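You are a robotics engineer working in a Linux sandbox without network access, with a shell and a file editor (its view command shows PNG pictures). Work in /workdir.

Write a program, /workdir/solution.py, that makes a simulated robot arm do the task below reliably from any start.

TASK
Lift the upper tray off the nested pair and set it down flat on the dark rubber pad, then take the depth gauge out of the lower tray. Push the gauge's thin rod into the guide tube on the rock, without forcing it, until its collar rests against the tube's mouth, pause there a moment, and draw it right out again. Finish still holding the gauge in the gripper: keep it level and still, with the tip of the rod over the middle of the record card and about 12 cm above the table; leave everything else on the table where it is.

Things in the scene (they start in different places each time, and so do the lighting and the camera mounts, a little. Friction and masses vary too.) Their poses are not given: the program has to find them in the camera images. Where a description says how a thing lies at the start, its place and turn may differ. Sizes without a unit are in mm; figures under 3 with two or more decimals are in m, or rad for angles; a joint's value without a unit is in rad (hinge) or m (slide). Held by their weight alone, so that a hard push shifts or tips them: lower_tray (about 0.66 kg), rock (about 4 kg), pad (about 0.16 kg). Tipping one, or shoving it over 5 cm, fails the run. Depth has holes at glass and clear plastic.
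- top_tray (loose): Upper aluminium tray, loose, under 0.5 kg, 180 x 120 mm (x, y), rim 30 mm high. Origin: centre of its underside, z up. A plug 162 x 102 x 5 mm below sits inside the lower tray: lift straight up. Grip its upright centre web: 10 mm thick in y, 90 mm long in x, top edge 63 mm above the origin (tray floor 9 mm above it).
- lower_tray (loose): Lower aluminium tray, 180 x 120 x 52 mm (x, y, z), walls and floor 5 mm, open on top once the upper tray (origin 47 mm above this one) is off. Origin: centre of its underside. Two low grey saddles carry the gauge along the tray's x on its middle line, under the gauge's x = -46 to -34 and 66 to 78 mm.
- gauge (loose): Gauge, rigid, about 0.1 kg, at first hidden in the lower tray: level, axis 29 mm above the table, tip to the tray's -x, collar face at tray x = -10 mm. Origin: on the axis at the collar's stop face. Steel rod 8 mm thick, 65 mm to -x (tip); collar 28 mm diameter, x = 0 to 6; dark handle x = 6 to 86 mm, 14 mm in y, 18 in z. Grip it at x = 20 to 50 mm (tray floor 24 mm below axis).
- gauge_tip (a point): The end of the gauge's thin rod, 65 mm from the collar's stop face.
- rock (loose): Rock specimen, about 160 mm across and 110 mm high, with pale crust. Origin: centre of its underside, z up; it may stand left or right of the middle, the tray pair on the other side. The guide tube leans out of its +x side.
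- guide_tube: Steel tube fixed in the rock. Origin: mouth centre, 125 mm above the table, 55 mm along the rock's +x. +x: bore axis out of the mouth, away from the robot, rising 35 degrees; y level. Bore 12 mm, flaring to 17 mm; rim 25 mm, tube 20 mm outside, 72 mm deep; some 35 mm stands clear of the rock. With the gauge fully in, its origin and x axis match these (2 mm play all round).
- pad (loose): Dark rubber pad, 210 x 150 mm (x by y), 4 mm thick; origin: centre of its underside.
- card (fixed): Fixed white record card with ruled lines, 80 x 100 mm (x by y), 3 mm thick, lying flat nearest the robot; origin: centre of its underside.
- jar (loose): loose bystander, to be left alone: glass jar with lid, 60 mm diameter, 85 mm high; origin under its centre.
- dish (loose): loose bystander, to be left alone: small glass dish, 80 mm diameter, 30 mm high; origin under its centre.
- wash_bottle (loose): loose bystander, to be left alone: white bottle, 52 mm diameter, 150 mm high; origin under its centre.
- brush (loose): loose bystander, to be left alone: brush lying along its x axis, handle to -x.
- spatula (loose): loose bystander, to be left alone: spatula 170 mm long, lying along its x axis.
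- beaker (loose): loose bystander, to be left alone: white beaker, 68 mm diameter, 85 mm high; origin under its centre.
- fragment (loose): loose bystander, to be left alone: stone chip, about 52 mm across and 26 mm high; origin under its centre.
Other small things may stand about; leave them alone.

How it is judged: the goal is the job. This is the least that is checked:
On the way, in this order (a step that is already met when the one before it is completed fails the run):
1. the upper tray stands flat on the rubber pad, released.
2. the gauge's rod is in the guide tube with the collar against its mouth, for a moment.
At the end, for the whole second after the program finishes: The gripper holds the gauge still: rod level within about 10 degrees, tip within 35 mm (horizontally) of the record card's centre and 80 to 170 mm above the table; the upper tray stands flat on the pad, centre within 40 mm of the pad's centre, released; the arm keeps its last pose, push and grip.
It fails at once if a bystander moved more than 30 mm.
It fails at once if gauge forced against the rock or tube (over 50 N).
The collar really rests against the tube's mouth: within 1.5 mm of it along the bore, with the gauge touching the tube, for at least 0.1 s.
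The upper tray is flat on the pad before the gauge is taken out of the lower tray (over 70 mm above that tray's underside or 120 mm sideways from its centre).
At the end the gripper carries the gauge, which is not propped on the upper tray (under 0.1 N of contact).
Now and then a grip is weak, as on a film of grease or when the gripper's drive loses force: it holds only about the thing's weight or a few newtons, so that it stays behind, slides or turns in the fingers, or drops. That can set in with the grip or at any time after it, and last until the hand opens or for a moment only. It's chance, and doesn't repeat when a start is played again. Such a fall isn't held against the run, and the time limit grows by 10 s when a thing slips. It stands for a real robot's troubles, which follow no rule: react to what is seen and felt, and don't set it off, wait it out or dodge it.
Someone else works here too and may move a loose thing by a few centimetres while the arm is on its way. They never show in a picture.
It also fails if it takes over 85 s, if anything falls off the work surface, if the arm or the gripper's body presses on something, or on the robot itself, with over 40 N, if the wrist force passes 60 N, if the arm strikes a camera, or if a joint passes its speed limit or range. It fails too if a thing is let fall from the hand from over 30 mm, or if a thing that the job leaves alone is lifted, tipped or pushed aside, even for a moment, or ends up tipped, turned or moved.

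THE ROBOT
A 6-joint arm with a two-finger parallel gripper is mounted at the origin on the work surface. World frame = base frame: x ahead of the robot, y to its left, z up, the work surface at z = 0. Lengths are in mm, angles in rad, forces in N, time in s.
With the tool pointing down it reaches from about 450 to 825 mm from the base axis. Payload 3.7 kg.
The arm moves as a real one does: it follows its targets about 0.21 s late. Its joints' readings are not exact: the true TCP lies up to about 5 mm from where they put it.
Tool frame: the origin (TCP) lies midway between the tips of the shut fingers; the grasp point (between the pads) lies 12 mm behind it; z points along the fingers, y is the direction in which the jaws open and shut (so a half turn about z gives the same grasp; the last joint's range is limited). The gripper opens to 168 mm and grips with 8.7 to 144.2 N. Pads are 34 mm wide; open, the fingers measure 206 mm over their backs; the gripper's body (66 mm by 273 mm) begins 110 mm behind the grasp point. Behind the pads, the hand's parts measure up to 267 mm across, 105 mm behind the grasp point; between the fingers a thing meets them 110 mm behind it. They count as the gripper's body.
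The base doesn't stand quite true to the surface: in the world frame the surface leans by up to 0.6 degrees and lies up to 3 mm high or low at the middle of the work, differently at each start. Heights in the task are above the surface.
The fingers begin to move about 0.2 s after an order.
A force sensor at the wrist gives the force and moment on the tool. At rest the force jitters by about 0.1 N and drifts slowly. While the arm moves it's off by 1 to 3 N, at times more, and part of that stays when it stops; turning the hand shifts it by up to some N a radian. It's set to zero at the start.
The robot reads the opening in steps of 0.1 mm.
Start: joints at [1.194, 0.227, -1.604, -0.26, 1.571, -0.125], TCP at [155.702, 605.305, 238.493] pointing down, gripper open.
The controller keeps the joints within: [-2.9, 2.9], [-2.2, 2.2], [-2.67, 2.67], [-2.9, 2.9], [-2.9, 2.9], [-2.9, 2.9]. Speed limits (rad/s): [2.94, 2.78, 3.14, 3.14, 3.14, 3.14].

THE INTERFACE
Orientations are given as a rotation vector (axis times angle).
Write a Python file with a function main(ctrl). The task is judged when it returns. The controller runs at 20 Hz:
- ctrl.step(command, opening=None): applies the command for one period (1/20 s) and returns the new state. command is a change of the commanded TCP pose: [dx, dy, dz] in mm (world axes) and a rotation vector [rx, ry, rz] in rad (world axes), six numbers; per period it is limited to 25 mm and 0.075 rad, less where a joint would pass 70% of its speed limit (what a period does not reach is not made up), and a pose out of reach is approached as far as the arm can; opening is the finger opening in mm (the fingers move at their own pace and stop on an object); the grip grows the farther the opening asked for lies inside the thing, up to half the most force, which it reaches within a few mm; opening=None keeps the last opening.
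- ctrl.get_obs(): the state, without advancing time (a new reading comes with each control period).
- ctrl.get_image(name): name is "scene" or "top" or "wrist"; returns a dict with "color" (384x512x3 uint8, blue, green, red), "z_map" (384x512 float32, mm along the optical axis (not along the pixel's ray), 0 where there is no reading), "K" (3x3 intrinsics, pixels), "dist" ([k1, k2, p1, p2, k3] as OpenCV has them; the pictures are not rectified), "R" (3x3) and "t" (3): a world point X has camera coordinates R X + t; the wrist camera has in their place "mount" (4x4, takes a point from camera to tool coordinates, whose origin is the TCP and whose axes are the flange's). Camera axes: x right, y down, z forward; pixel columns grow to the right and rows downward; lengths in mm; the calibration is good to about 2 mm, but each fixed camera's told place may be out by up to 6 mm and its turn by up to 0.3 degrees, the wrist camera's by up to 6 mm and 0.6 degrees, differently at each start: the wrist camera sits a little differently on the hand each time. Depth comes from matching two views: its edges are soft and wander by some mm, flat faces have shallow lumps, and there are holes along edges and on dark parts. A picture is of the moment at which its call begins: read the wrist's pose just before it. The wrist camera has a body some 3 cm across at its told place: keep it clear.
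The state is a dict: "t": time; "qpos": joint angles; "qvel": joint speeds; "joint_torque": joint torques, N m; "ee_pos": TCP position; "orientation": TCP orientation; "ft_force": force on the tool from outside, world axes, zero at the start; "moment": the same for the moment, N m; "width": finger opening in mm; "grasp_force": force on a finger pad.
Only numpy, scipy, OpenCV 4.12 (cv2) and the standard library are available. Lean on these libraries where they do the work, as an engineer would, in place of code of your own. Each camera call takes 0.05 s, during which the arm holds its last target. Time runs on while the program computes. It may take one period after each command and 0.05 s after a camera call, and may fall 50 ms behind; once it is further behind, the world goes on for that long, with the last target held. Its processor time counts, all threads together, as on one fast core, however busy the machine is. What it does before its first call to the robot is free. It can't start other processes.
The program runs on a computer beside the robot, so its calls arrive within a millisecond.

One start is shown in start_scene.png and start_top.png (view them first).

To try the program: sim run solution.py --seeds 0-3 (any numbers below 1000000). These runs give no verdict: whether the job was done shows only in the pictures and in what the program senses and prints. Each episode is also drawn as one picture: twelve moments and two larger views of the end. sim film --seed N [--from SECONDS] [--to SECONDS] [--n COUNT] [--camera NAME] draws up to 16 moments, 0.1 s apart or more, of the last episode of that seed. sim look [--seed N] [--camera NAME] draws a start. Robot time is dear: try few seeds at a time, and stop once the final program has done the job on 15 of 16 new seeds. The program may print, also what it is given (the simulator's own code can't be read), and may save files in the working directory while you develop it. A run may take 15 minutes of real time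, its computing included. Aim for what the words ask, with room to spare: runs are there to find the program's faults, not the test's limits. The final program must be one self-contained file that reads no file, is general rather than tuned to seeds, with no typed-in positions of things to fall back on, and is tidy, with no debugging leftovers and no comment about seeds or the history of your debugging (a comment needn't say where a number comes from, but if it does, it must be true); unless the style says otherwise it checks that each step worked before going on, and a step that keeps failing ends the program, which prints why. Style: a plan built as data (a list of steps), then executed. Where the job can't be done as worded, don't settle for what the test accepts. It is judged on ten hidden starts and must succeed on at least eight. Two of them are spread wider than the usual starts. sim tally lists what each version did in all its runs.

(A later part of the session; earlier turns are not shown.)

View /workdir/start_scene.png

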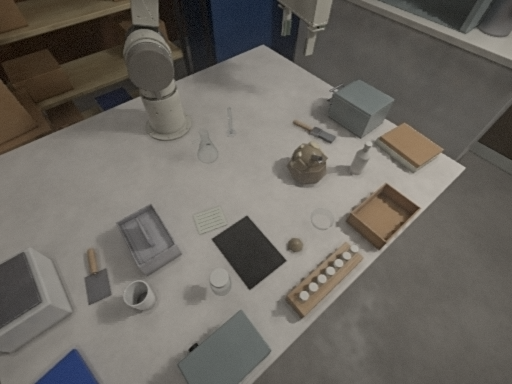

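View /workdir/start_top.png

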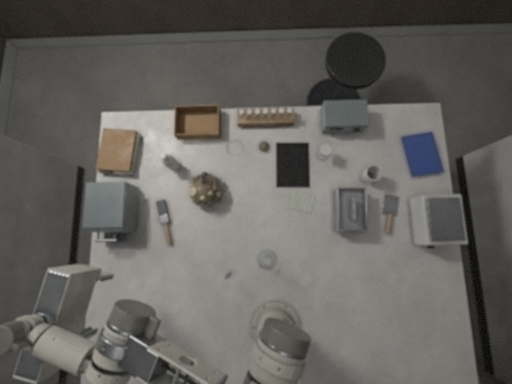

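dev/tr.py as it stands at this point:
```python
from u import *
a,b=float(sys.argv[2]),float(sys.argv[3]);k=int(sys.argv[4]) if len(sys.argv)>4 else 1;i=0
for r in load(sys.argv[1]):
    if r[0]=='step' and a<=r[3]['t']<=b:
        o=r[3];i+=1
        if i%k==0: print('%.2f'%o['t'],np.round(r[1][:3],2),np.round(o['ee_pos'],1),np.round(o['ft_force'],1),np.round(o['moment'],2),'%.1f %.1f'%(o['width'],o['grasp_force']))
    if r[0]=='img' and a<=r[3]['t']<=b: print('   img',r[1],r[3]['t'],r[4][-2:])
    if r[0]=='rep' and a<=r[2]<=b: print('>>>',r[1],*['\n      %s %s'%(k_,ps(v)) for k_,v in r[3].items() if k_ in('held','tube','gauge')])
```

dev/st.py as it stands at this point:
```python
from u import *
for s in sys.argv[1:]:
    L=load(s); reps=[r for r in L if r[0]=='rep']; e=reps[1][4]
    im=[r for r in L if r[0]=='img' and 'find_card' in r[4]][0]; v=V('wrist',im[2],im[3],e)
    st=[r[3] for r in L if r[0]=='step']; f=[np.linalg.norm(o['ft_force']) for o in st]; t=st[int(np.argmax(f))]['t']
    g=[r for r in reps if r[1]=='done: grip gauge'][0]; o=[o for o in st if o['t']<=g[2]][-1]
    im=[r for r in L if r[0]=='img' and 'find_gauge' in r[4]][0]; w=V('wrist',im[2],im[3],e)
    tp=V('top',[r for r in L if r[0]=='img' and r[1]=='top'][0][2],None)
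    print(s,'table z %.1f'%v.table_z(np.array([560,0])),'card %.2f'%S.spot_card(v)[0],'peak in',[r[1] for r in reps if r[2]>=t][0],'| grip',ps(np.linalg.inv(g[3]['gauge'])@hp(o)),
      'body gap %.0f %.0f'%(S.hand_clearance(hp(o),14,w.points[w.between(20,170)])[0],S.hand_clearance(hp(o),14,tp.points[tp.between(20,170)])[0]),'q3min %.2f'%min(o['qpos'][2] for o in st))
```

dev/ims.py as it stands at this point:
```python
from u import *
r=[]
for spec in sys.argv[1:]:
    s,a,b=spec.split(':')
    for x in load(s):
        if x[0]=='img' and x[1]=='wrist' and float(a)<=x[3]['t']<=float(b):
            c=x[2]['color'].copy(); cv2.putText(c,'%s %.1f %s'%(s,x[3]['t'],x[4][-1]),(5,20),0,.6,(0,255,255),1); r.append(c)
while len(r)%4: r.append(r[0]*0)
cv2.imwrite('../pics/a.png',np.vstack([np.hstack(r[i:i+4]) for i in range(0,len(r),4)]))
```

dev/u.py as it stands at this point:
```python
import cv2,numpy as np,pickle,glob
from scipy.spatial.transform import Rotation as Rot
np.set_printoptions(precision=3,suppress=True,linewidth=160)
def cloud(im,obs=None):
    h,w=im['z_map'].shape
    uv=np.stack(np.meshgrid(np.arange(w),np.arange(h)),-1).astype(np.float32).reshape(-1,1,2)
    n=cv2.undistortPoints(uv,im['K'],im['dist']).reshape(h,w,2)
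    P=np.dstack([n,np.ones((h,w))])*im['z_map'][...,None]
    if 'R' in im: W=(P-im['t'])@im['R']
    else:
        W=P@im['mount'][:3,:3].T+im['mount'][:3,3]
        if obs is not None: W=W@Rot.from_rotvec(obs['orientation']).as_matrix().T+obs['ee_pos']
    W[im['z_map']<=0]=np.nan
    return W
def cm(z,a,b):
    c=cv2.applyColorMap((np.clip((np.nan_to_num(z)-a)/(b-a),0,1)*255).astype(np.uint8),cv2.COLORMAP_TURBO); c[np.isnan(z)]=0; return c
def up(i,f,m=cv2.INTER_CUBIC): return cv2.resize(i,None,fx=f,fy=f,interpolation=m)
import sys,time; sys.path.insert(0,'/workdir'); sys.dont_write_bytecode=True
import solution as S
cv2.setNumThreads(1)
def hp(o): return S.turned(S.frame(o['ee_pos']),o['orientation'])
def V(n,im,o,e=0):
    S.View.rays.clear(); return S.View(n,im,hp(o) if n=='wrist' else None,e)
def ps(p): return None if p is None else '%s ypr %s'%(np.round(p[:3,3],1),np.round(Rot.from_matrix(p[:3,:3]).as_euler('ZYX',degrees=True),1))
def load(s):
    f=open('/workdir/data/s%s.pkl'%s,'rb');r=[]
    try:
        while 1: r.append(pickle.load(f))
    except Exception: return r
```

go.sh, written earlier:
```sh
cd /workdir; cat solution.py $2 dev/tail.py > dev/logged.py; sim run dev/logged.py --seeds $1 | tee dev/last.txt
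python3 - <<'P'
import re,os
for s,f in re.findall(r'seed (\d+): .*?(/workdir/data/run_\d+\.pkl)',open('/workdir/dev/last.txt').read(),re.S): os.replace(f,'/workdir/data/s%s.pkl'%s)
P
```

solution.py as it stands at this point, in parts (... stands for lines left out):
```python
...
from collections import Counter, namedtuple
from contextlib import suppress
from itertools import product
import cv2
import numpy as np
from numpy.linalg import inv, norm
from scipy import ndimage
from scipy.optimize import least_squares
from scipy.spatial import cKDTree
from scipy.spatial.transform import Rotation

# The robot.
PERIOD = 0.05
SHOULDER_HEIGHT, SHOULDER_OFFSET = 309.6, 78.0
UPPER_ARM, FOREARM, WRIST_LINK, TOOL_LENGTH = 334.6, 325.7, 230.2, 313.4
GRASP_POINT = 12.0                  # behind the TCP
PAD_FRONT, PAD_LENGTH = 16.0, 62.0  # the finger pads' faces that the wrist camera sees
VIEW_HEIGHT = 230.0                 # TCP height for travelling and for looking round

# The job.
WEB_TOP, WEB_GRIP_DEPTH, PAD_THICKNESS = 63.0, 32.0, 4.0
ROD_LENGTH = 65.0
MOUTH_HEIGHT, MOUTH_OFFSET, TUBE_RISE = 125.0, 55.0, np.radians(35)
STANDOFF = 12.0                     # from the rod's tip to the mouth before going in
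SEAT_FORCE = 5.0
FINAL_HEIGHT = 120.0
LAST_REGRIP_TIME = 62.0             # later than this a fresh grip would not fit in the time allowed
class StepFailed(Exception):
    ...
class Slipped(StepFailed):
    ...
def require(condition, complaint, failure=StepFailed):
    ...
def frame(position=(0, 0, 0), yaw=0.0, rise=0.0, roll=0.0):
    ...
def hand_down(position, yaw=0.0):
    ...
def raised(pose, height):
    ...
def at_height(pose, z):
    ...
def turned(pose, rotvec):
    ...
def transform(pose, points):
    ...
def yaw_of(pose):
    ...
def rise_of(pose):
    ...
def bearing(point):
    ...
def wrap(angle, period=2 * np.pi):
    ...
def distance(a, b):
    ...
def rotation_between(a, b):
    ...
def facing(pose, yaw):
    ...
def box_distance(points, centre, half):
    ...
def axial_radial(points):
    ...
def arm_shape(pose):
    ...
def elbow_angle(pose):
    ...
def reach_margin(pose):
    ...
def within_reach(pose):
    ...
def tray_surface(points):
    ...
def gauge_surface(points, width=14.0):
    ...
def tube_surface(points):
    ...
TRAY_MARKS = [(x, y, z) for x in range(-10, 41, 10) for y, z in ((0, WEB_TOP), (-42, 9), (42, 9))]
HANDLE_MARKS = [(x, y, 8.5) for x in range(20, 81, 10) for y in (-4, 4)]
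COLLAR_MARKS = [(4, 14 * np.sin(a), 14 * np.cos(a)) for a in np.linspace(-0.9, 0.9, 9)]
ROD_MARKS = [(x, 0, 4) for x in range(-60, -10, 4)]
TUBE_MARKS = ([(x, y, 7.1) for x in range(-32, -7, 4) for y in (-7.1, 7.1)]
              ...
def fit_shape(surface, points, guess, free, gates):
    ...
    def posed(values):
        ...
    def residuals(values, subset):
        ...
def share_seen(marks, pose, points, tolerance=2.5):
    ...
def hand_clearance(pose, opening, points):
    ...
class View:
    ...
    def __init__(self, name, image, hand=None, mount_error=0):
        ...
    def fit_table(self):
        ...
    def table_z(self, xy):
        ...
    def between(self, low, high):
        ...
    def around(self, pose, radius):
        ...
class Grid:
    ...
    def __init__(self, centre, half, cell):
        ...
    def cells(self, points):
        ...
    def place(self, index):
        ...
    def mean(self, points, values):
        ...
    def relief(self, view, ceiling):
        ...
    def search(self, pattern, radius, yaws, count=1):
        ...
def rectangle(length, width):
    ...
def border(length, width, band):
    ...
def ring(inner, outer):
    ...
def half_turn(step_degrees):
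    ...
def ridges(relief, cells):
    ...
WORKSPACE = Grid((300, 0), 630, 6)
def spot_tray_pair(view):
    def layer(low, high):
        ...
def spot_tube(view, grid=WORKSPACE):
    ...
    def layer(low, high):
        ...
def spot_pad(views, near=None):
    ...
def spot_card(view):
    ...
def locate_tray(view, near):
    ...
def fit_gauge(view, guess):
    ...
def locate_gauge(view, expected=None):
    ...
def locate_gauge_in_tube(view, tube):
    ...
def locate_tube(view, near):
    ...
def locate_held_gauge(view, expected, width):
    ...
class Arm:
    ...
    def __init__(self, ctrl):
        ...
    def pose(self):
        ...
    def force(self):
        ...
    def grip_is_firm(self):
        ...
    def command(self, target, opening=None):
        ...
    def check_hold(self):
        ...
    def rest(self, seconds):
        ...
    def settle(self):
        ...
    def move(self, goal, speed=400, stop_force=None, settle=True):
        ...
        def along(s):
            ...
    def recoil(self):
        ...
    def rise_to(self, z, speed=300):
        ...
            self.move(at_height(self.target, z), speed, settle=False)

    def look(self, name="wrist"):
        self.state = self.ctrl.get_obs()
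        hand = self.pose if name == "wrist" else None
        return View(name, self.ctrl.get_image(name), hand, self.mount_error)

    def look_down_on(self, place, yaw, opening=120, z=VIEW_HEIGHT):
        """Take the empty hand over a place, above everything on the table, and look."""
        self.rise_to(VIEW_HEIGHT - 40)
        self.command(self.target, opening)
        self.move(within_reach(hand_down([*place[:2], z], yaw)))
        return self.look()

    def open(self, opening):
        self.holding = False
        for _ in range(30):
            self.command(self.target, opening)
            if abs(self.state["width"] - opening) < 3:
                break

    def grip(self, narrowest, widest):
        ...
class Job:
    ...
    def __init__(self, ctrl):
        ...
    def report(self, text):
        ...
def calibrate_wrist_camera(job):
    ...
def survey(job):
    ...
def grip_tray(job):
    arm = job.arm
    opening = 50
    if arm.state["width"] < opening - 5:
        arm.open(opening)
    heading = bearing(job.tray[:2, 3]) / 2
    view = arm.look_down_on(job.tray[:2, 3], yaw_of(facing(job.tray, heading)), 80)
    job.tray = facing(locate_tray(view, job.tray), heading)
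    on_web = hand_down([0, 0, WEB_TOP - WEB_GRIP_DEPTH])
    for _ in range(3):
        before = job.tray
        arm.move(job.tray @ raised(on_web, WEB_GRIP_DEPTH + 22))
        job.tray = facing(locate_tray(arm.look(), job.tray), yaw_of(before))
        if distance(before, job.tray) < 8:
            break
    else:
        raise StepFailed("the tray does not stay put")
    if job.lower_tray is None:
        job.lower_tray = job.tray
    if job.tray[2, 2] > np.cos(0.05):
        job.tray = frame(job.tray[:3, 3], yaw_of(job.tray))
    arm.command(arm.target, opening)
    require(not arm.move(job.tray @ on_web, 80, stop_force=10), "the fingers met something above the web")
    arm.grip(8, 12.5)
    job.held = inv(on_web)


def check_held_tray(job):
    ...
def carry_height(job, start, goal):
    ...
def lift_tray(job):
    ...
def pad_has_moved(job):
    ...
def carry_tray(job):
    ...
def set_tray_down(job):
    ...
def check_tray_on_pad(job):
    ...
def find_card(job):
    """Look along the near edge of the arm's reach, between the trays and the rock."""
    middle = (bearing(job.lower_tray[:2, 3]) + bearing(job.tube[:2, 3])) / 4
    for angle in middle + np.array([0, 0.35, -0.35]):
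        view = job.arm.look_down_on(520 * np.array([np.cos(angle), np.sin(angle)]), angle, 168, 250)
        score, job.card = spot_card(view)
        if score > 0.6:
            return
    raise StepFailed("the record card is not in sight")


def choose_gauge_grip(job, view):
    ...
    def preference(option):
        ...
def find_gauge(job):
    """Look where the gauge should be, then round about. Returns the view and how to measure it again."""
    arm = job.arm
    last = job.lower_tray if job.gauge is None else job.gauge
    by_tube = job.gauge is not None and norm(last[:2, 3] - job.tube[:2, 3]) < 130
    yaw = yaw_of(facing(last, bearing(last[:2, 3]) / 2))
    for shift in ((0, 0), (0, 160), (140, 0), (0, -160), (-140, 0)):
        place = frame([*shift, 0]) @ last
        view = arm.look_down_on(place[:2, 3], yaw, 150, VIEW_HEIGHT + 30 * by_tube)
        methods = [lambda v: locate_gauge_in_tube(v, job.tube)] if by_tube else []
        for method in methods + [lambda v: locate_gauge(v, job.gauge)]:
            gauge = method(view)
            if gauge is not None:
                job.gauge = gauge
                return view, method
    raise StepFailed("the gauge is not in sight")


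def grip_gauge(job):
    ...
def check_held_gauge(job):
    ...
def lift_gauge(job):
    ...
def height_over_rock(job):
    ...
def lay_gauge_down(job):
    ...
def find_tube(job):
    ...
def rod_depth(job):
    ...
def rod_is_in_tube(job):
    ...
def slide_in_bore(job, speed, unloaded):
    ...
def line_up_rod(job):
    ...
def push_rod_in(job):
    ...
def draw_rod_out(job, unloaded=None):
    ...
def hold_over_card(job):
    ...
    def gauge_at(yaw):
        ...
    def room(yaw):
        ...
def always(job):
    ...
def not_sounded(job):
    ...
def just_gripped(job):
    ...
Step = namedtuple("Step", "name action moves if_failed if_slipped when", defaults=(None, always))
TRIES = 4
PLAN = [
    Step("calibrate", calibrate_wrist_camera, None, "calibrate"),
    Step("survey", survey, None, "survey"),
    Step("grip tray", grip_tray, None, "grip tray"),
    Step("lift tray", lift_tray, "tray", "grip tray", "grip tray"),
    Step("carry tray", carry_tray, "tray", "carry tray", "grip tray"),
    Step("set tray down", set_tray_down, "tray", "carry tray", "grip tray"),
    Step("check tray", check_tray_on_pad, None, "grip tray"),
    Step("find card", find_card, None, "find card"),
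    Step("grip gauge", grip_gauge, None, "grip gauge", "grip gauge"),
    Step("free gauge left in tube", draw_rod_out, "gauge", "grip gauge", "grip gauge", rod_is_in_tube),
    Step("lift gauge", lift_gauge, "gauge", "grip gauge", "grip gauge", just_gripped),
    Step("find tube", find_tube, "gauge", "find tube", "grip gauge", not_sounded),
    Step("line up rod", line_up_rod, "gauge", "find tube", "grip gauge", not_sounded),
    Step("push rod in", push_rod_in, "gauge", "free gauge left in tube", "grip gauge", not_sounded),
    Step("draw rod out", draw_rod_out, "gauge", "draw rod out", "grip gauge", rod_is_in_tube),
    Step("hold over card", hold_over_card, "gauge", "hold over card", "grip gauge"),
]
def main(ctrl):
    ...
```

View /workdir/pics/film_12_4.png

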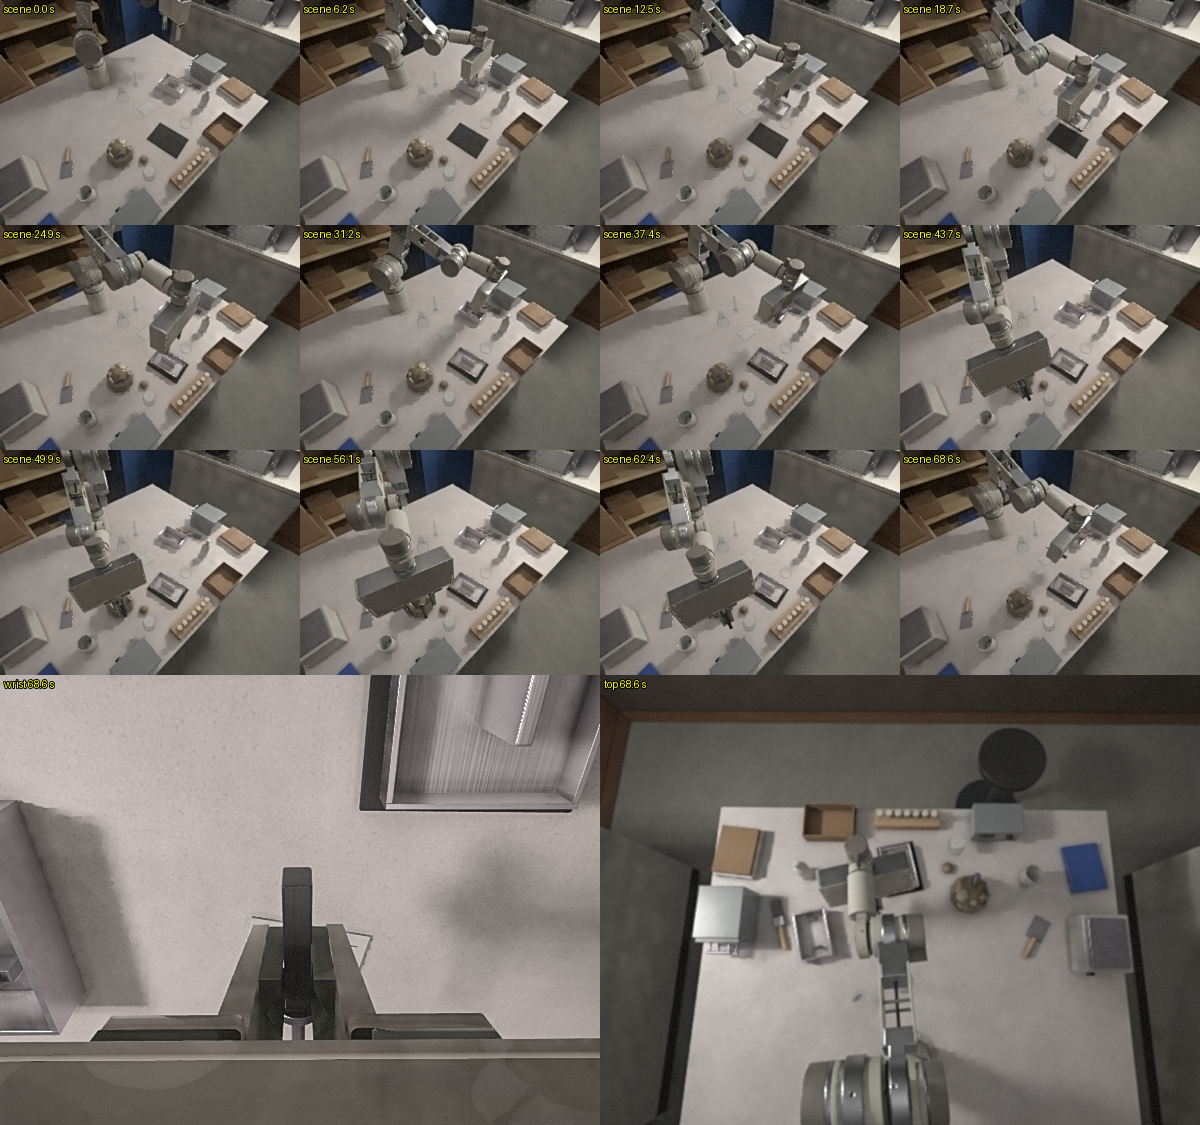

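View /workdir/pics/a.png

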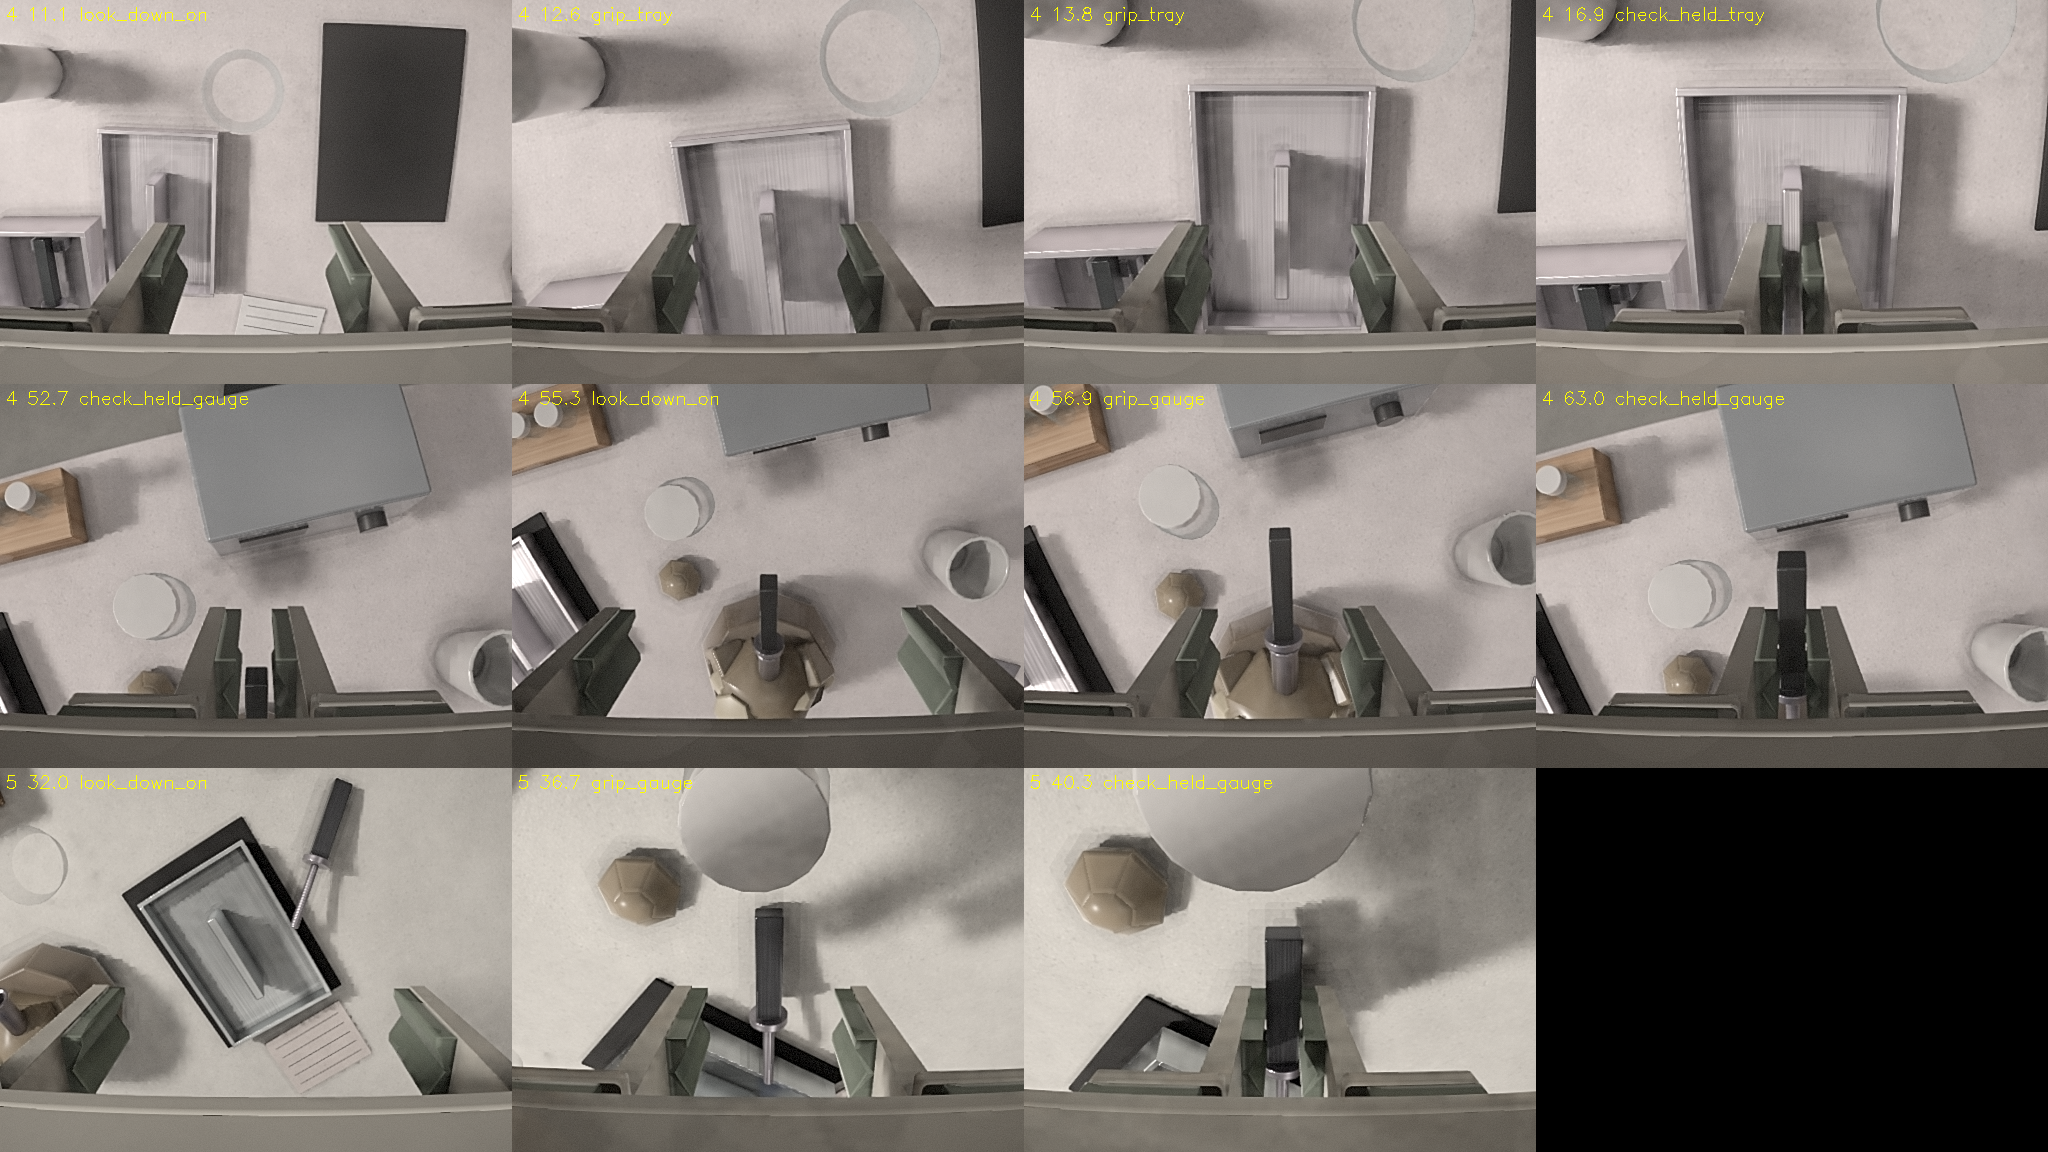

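```bash
cd /workdir; python3 - <<'E'
s=open('solution.py').read()
def rep(a,b):
    global s
    assert s.count(a)==1,(s.count(a),a); s=s.replace(a,b)
rep("def look_down_on(self, place, yaw, opening=120, z=VIEW_HEIGHT):","def look_down_on(self, place, yaw, z=VIEW_HEIGHT):")
rep("        self.command(self.target, opening)\n        self.move(within","        self.command(self.target, WIDE_OPEN)\n        self.move(within")
rep("GRASP_POINT = 12.0 ","WIDE_OPEN = 168.0\nGRASP_POINT = 12.0 ")
rep("heading)), 80)","heading)))")
rep("    on_web = hand_down([0, 0, WEB_TOP - WEB_GRIP_DEPTH])\n","    on_web = hand_down([0, 0, WEB_TOP - WEB_GRIP_DEPTH])\n    arm.command(arm.target, 90)\n")
rep("angle, 168, 250)","angle, VIEW_HEIGHT + 20)")
rep("yaw, 150, VIEW","yaw, VIEW")
open('solution.py','w').write(s)
E
bash dev/go.sh 100-107 | grep -v "done: \|data/run\|drawn\|off by"
```

```text
seed 100: ran (47.73 s, 1.27 s of it while the program computed)
  peaks (forces smoothed over 0.04 s; joint_speed as a share of its limit): {'wrist_N': 10.04, 'joint_speed': 0.52}
  printed:
     16.4 s  tray is 2.7 mm off the pad's centre, 0.0 mm above it, tilted 0.0 deg
     30.4 s  two views of the tube agree to 0.4 mm and 1.2 deg
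     39.7 s  collar rests on the mouth with 7.2 N, rod 63.9 mm in, peak force 7.5 N
     46.4 s  tip is 0.5 mm from the card's centre, 121 mm up, rod 0.0 deg off level
seed 101: ran (56.77 s, 1.42 s of it while the program computed)
  peaks (forces smoothed over 0.04 s; joint_speed as a share of its limit): {'wrist_N': 6.15, 'joint_speed': 0.47}
  printed:
     16.5 s  tray is 4.1 mm off the pad's centre, 0.1 mm above it, tilted 0.7 deg
     30.2 s  two views of the tube agree to 0.1 mm and 1.0 deg
     41.0 s  collar rests on the mouth with 6.7 N, rod 62.7 mm in, peak force 6.9 N
     41.0 s  FAILED: push rod in: the grip gave way under the push
     55.4 s  tip is 1.4 mm from the card's centre, 120 mm up, rod 0.1 deg off level
seed 102: ran (48.12 s, 2.07 s of it while the program computed)
  peaks (forces smoothed over 0.04 s; joint_speed as a share of its limit): {'wrist_N': 7.37, 'joint_speed': 0.52}; upsets: ['pad was moved 26 mm at 8.6 s']
  printed:
      9.8 s  the pad has moved by 22 mm
     15.8 s  tray is 2.7 mm off the pad's centre, 1.5 mm above it, tilted 0.7 deg
     30.7 s  two views of the tube agree to 0.4 mm and 0.4 deg
     39.9 s  collar rests on the mouth with 7.5 N, rod 62.7 mm in, peak force 7.9 N
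     46.8 s  tip is 0.4 mm from the card's centre, 121 mm up, rod -0.2 deg off level
seed 103: ran (51.01 s, 1.36 s of it while the program computed)
  peaks (forces smoothed over 0.04 s; joint_speed as a share of its limit): {'wrist_N': 10.4, 'joint_speed': 0.31}; upsets: ['pad was moved 18 mm at 2.6 s']
  printed:
      9.4 s  the pad has moved by 22 mm
     18.3 s  tray is 9.2 mm off the pad's centre, 0.1 mm above it, tilted 0.3 deg
     33.3 s  two views of the tube agree to 0.2 mm and 0.4 deg
     42.3 s  collar rests on the mouth with 6.5 N, rod 63.2 mm in, peak force 7.2 N
     49.7 s  tip is 0.7 mm from the card's centre, 120 mm up, rod 0.1 deg off level
seed 104: ran (47.75 s, 1.35 s of it while the program computed)
  peaks (forces smoothed over 0.04 s; joint_speed as a share of its limit): {'wrist_N': 8.46, 'joint_speed': 0.38}
  printed:
     15.8 s  tray is 7.9 mm off the pad's centre, -0.0 mm above it, tilted 0.2 deg
     30.6 s  two views of the tube agree to 0.6 mm and 1.6 deg
     39.9 s  collar rests on the mouth with 7.6 N, rod 63.6 mm in, peak force 9.1 N
     46.4 s  tip is 0.2 mm from the card's centre, 120 mm up, rod 0.2 deg off level
seed 105: ran (53.63 s, 1.93 s of it while the program computed)
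  peaks (forces smoothed over 0.04 s; joint_speed as a share of its limit): {'wrist_N': 12.45, 'joint_speed': 0.29}; upsets: ['pad was moved 29 mm at 8.8 s']
  printed:
      9.8 s  the pad has moved by 20 mm
     16.2 s  tray is 10.2 mm off the pad's centre, -0.0 mm above it, tilted 0.3 deg
     35.0 s  two views of the tube agree to 0.9 mm and 0.5 deg
     44.2 s  collar rests on the mouth with 6.9 N, rod 63.9 mm in, peak force 7.2 N
     52.3 s  tip is 0.2 mm from the card's centre, 121 mm up, rod 0.0 deg off level
seed 106: ran (49.31 s, 1.36 s of it while the program computed)
  peaks (forces smoothed over 0.04 s; joint_speed as a share of its limit): {'wrist_N': 6.51, 'joint_speed': 0.41}
  printed:
     17.5 s  tray is 1.9 mm off the pad's centre, -0.1 mm above it, tilted 1.1 deg
     32.3 s  two views of the tube agree to 1.2 mm and 2.2 deg
     41.5 s  collar rests on the mouth with 7.0 N, rod 64.0 mm in, peak force 7.2 N
     48.0 s  tip is 0.2 mm from the card's centre, 120 mm up, rod -0.0 deg off level
seed 107: ran (47.03 s, 1.38 s of it while the program computed)
  peaks (forces smoothed over 0.04 s; joint_speed as a share of its limit): {'wrist_N': 6.72, 'joint_speed': 0.42}
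  printed:
     15.9 s  tray is 3.5 mm off the pad's centre, -0.0 mm above it, tilted 0.5 deg
     29.9 s  two views of the tube agree to 0.8 mm and 0.5 deg
     39.2 s  collar rests on the mouth with 7.0 N, rod 64.0 mm in, peak force 7.4 N
     45.7 s  tip is 0.4 mm from the card's centre, 120 mm up, rod 0.1 deg off level
8 run
```

```bash
cd /workdir/dev; python3 tr.py 101 37 42 4; grep -A24 "seed 105: " last.txt; python3 st.py 100 101 102 103 104 105 106 107; python3 tr.py 102 11.5 14 3; python3 ims.py 101:40:49 102:15:18 105:19:53
```

View /workdir/pics/a.png

```text
37.17 [-0.9   0.1  -0.63] [620.2 336.9 133.4] [ 0.8 -0.1 -0.7] [0.1  1.03 0.01] 14.0 11.6
37.37 [-0.16  0.02 -0.11] [617.1 337.3 131.1] [ 0.6 -0.3 -1. ] [0.11 1.06 0.  ] 14.0 11.6
37.57 [-0.16  0.02 -0.11] [616.1 337.4 130.5] [ 0.8 -0.3 -0.8] [ 0.11  1.04 -0.  ] 14.0 11.6
37.77 [-0.16  0.02 -0.11] [615.3 337.4 129.9] [ 0.7 -0.4 -0.8] [0.1  1.04 0.01] 14.0 11.6
37.97 [-0.16  0.02 -0.11] [614.9 337.5 129.8] [ 2.1 -0.3  0.6] [0.07 0.64 0.02] 14.0 11.6
38.17 [-0.16  0.02 -0.11] [614.1 337.6 129.2] [ 1.9 -0.4  0.2] [0.06 0.65 0.01] 14.0 11.6
38.37 [-0.16  0.02 -0.11] [613.4 337.7 128.6] [ 1.7 -0.3  0.2] [0.06 0.65 0.01] 14.0 11.6
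38.57 [-0.16  0.02 -0.11] [612.7 337.8 128.1] [ 1.8 -0.5  0.4] [0.06 0.66 0.01] 14.0 11.6
38.77 [-0.16  0.02 -0.11] [612.  337.9 127.6] [ 1.7 -0.2  0.3] [0.11 0.65 0.02] 14.0 11.6
38.97 [-0.16  0.02 -0.11] [611.3 337.9 127.1] [ 1.7 -0.2  0.3] [0.12 0.65 0.01] 14.0 11.6
39.17 [-0.16  0.02 -0.11] [610.7 338.  126.7] [ 1.6 -0.4  0.5] [0.12 0.67 0.01] 14.0 11.6
39.37 [-0.16  0.02 -0.11] [610.1 338.1 126.2] [ 1.7 -0.4  0.3] [0.11 0.67 0.  ] 14.0 11.6
39.57 [-0.16  0.02 -0.11] [609.4 338.1 125.7] [ 2.  -0.2  0.4] [0.1  0.63 0.01] 14.0 11.7
39.77 [-0.16  0.02 -0.11] [609.  338.1 125.7] [ 3.9 -0.2  1. ] [0.15 0.05 0.05] 14.0 11.8
39.97 [0.02 0.   0.01] [608.8 338.2 125.7] [5.9 0.1 2.6] [ 0.22 -0.69  0.09] 14.0 11.8
40.17 [0.03 0.01 0.02] [608.7 338.2 125.7] [6.3 0.2 2.5] [ 0.23 -0.77  0.1 ] 14.0 11.6
40.37 [0.03 0.01 0.02] [608.7 338.2 125.7] [6.3 0.2 2.4] [ 0.23 -0.76  0.1 ] 14.0 11.6
40.57 [0.03 0.01 0.02] [608.7 338.2 125.7] [6.5 0.2 2.6] [ 0.25 -0.76  0.1 ] 14.0 11.6
40.77 [0.03 0.01 0.02] [608.7 338.2 125.7] [6.4 0.3 2.5] [ 0.24 -0.77  0.1 ] 14.0 11.6
40.97 [0.03 0.01 0.02] [608.7 338.2 125.7] [6.4 0.2 2.5] [ 0.24 -0.76  0.1 ] 14.0 11.6
   img wrist 40.9667 ['push_rod_in', 'check_held_gauge']
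>>> collar rests on the mouth with 6.7 N, rod 62.7 mm in, peak force 6.9 N 
      gauge [ 520.6 -232.6   28. ] ypr [26.5 -0.7  0. ] 
      tube [582.8 341.2 122.1] ypr [ -6.3 -35.   -0. ] 
      held [-23.    0.   -3.9] ypr [   0.    11.7 -180. ]
>>> FAILED: push rod in: the grip gave way under the push 
      gauge [ 520.6 -232.6   28. ] ypr [26.5 -0.7  0. ] 
      tube [582.8 341.2 122.1] ypr [ -6.3 -35.   -0. ] 
      held [-23.    0.   -3.9] ypr [   0.    11.7 -180. ]
41.22 [0. 0. 0.] [608.7 338.2 125.7] [6.4 0.1 2.5] [ 0.24 -0.76  0.1 ] 14.0 11.6
41.42 [0. 0. 0.] [608.1 338.1 124.8] [ 0.5 -0.3  0.1] [0.1  0.95 0.01] 34.2 0.0
41.62 [0.   0.   5.52] [608.1 338.2 124.9] [ 0.8 -0.3 -0.2] [0.11 0.94 0.  ] 35.9 0.0
41.82 [0.   0.   9.47] [607.5 337.9 136.2] [-0.1  0.6 -1.7] [0.11 1.02 0.01] 36.1 0.0
seed 105: ran (53.63 s, 1.93 s of it while the program computed)
  peaks (forces smoothed over 0.04 s; joint_speed as a share of its limit): {'wrist_N': 12.45, 'joint_speed': 0.29}; upsets: ['pad was moved 29 mm at 8.8 s']
  printed:
    /workdir/data/run_170906686.pkl
      0.0 s  wrist camera is off by [ 0.9  4.2 -4.9] mm
      0.0 s  done: calibrate
      0.3 s  done: survey
      6.4 s  done: grip tray
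      7.2 s  done: lift tray
      9.8 s  the pad has moved by 20 mm
     10.8 s  done: carry tray
     14.4 s  done: set tray down
     16.2 s  tray is 10.2 mm off the pad's centre, -0.0 mm above it, tilted 0.3 deg
     16.2 s  done: check tray
     18.0 s  done: find card
     28.3 s  done: grip gauge
     30.1 s  done: lift gauge
     35.0 s  two views of the tube agree to 0.9 mm and 0.5 deg
     35.0 s  done: find tube
     37.1 s  done: line up rod
     44.2 s  collar rests on the mouth with 6.9 N, rod 63.9 mm in, peak force 7.2 N
     44.2 s  done: push rod in
     47.5 s  done: draw rod out
     52.3 s  tip is 0.2 mm from the card's centre, 121 mm up, rod 0.0 deg off level
     52.3 s  done: hold over card
100 table z 0.5 card 0.84 peak in done: set tray down | grip [ 30.8   0.5 -10.6] ypr [  0.   14.9 180. ] body gap 70 33 q3min -2.00
101 table z -2.2 card 0.74 peak in done: grip tray | grip [ 29.7  -1.  -11.5] ypr [ -0.1  15.  180. ] body gap 70 36 q3min -2.02
102 table z -1.9 card 0.79 peak in done: grip tray | grip [ 36.1   0.2 -11.3] ypr [  0.  -10.1 180. ] body gap 28 18 q3min -2.32
103 table z -2.3 card 0.80 peak in done: set tray down | grip [ 30.2  -0.9 -11.4] ypr [ -0.1  15.  179.9] body gap 70 38 q3min -2.05
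104 table z 0.6 card 0.84 peak in collar rests on the mouth with 7.6 N, rod 63.6 mm in, peak force 9.1 N | grip [ 31.    0.2 -11.4] ypr [ -0.  15. 180.] body gap 69 42 q3min -2.28
105 table z 4.0 card 0.80 peak in done: set tray down | grip [ 31.    0.2 -11. ] ypr [ -0.   14.9 180. ] body gap 58 33 q3min -2.00
106 table z 1.5 card 0.85 peak in collar rests on the mouth with 7.0 N, rod 64.0 mm in, peak force 7.2 N | grip [ 28.9  -0.4 -10.8] ypr [ -0.  25. 180.] body gap 38 36 q3min -2.37
107 table z 1.4 card 0.80 peak in collar rests on the mouth with 7.0 N, rod 64.0 mm in, peak force 7.4 N | grip [ 31.3   0.2 -11. ] ypr [  0.   14.9 180. ] body gap 69 41 q3min -2.27
11.62 [ 0.02 -0.01 -4.02] [590.6 -70.   73. ] [ 0.8  0.9 -4.3] [-0.02 -0.04  0.  ] 9.8 72.0
11.77 [ 0.02 -0.01 -4.02] [590.8 -70.1  61.3] [ 0.2  0.1 -4.7] [-0.02 -0.04 -0.01] 9.8 72.0
11.92 [ 0.   -0.   -1.08] [590.8 -70.   49.4] [ 0.7  0.8 -5.2] [-0.03 -0.06 -0.  ] 9.8 72.0
12.07 [0. 0. 0.] [590.  -69.9  40.1] [-0.2  0.9 -6.1] [-0.02 -0.02  0.  ] 9.8 72.0
12.22 [0. 0. 0.] [590.7 -70.1  38.6] [ 0.3 -0.1 -5.1] [-0.02 -0.05  0.  ] 9.8 72.0
12.37 [0. 0. 0.] [591.3 -70.3  39.1] [ 0.3 -0.1 -4.7] [-0.03 -0.04  0.  ] 9.8 72.0
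12.52 [ 0.    0.   -0.23] [591.1 -70.2  38.6] [ 0.   0.1 -4.9] [-0.02 -0.03  0.01] 9.8 72.0
12.67 [ 0.    0.   -0.25] [591.  -70.2  38. ] [-0.   0.3 -4.7] [-0.03 -0.04  0.  ] 9.8 72.0
12.82 [ 0.    0.   -0.25] [590.9 -70.1  37.2] [ 0.1  0.  -4.6] [-0.02 -0.04 -0.  ] 9.8 72.0
12.97 [ 0.    0.   -0.25] [590.8 -70.1  36.3] [-0.   0.2 -4.8] [-0.02 -0.04 -0.  ] 9.8 72.0
13.12 [ 0.    0.   -0.25] [590.9 -70.2  35.7] [-0.5  1.1 -1.5] [ 0.21  0.47 -0.05] 9.8 72.1
13.27 [0. 0. 0.] [591.  -70.2  35.4] [-0.8  1.7  2.4] [ 0.33  0.8  -0.11] 9.8 72.1
   img wrist 13.3667 ['set_tray_down', 'check_held_tray']
13.47 [0. 0. 0.] [590.9 -70.1  35.7] [ 2.6  0.5 -0.6] [ 0.05 -0.46 -0.02] 9.8 72.1
13.62 [0. 0. 0.] [590.6 -70.1  35.7] [ 1.3 -0.1 -2.1] [-0.15 -0.24  0.04] 9.8 72.1
13.77 [0. 0. 0.] [590.7 -70.1  36. ] [-0.1  0.2  0.3] [-0.03 -0.02 -0.  ] 26.7 0.0
13.92 [0. 0. 0.] [590.9 -70.2  36.2] [-0.   0.1  0.2] [-0.02 -0.02  0.  ] 43.7 0.0
>>> done: set tray down 
      tube [ 650.6 -258.4  125.3] ypr [  2.5 -35.    0. ] 
      held [-0.1 -0.  31.4] ypr [   0.    -0.1 -180. ]
```

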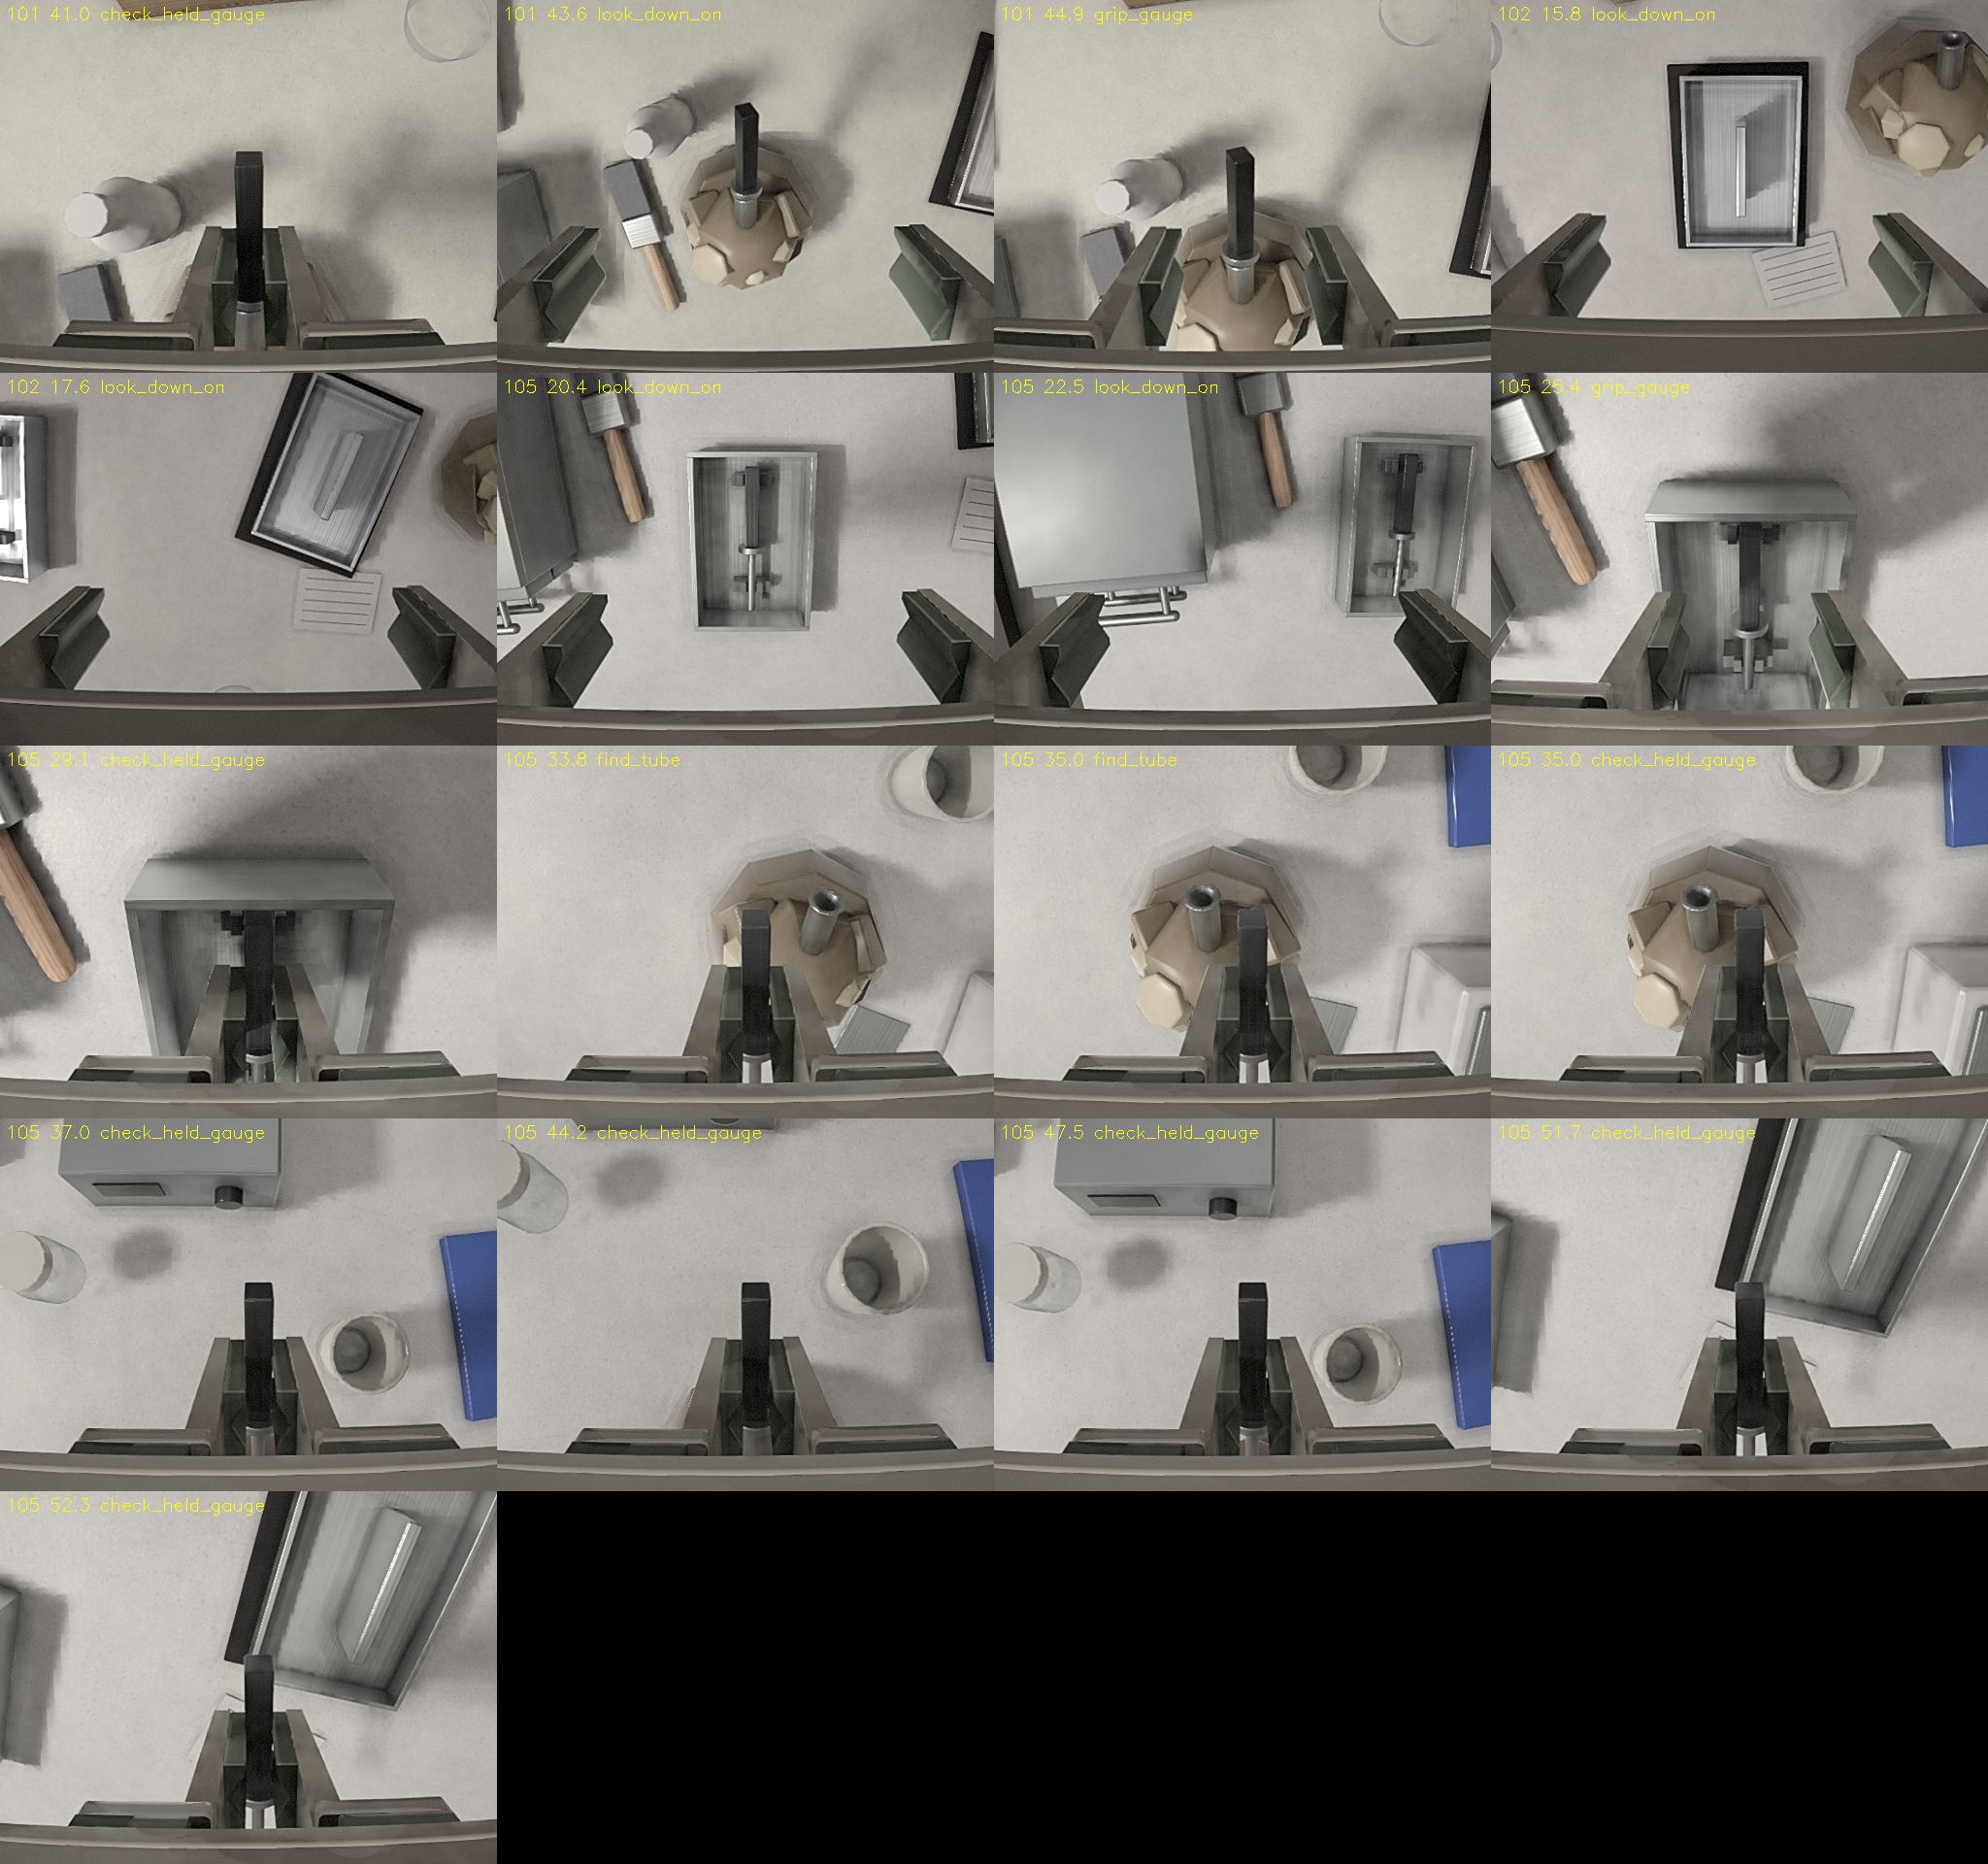

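```bash
cd /workdir/dev; cat > g.py <<'E'
from u import *
_f=S.fit_gauge
Q=[]
def fg(v,g):
    r=_f(v,g);Q.append('%.2f'%r[0]+('' if len(sys.argv)>2 else ' %s -> %s\n'%(ps(g),ps(r[1]))));return r
S.fit_gauge=fg
for s in sys.argv[1:]:
    L=load(s); e=[r for r in L if r[0]=='rep'][1][4]
    for r in L:
        if r[0]=='img' and ('grip_gauge' in r[4] or 'find_gauge' in r[4] or 'find_card' in r[4]):
            Q.clear(); g=S.locate_gauge(V('wrist',r[2],r[3],e)); print(s,r[4][-2:],*Q,ps(g))
E
OMP_NUM_THREADS=1 python3 g.py 105 | tail -22
```

```text
105 ['find_card', 'look_down_on'] 0.00 [492.7 157.8  29.1] ypr [5.  4.3 0. ] -> [494.  152.5  26.3] ypr [ 6.2 -0.5 -0. ]
 0.00 [505.4  98.5 -15.6] ypr [  5.  -51.5  -0. ] -> [504.2  96.3  -7.6] ypr [ 10.3 -45.1   0. ]
 0.03 [498.8  54.8   3.6] ypr [-10.  -19.3  -0. ] -> [500.8  51.7   6.8] ypr [ -6.6 -13.7   0. ]
 0.00 [505.6 157.1   2. ] ypr [-95.  -21.1   0. ] -> [509.6 155.7   5.3] ypr [-95.6 -16.5   0. ]
 0.00 [602.4 112.7  91.1] ypr [-160.    50.9   -0. ] -> [600.3 111.5  86.9] ypr [-155.7   51.9    0. ]
 0.06 [512.9  43.2  -0.3] ypr [100.  -18.7  -0. ] -> [515.1  44.2   6.5] ypr [ 98.5 -14.8  -0. ]
 None
105 ['find_gauge', 'look_down_on'] 0.06 [366.9 410.6  28. ] ypr [-5.  -6.6  0. ] -> [366.6 411.2  27.4] ypr [-5.5 -4.9 -0. ]
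 0.00 [478.1 405.6  33.5] ypr [-180.   -2.    0.] -> [480.8 400.6  32.8] ypr [175.3  -1.1   0. ]
 0.00 [480.6 393.2  33.3] ypr [165.   -1.8   0. ] -> [482.8 397.4  32.7] ypr [171.5  -1.1   0. ]
 0.00 [503.3 398.2  33.7] ypr [175.   -0.8   0. ] -> [503.2 397.2  32.9] ypr [174.   -0.4   0. ]
 0.00 [528.4 538.1  16.6] ypr [-170.    0.    0.] -> [530.3 537.9  19.5] ypr [-170.3    4.6    0. ]
 0.00 [328.5 478.8  42. ] ypr [-95.    4.3   0. ] -> [329.4 475.6  45.5] ypr [-96.6   7.    0. ]
 None
105 ['find_gauge', 'look_down_on'] 0.00 [476.4 405.3  33.9] ypr [-180.     0.2    0. ] -> [480.1 400.7  32.2] ypr [174.2  -1.    0. ]
 0.97 [403.8 407.8  34.1] ypr [-5.   0.2 -0. ] -> [402.9 408.6  32.6] ypr [-5.7  0.   0. ]
 [402.9 408.6  32.6] ypr [-5.7  0.   0. ]
105 ['main', 'grip_gauge'] 0.07 [363.  415.1  26.9] ypr [-10.   -7.7   0. ] -> [364.1 414.8  27.2] ypr [-8.7 -5.2  0. ]
 0.98 [399.3 407.8  34.6] ypr [-5.   0.2  0. ] -> [403.3 407.4  33.1] ypr [-5.6 -0.2  0. ]
 [403.3 407.4  33.1] ypr [-5.6 -0.2  0. ]
```

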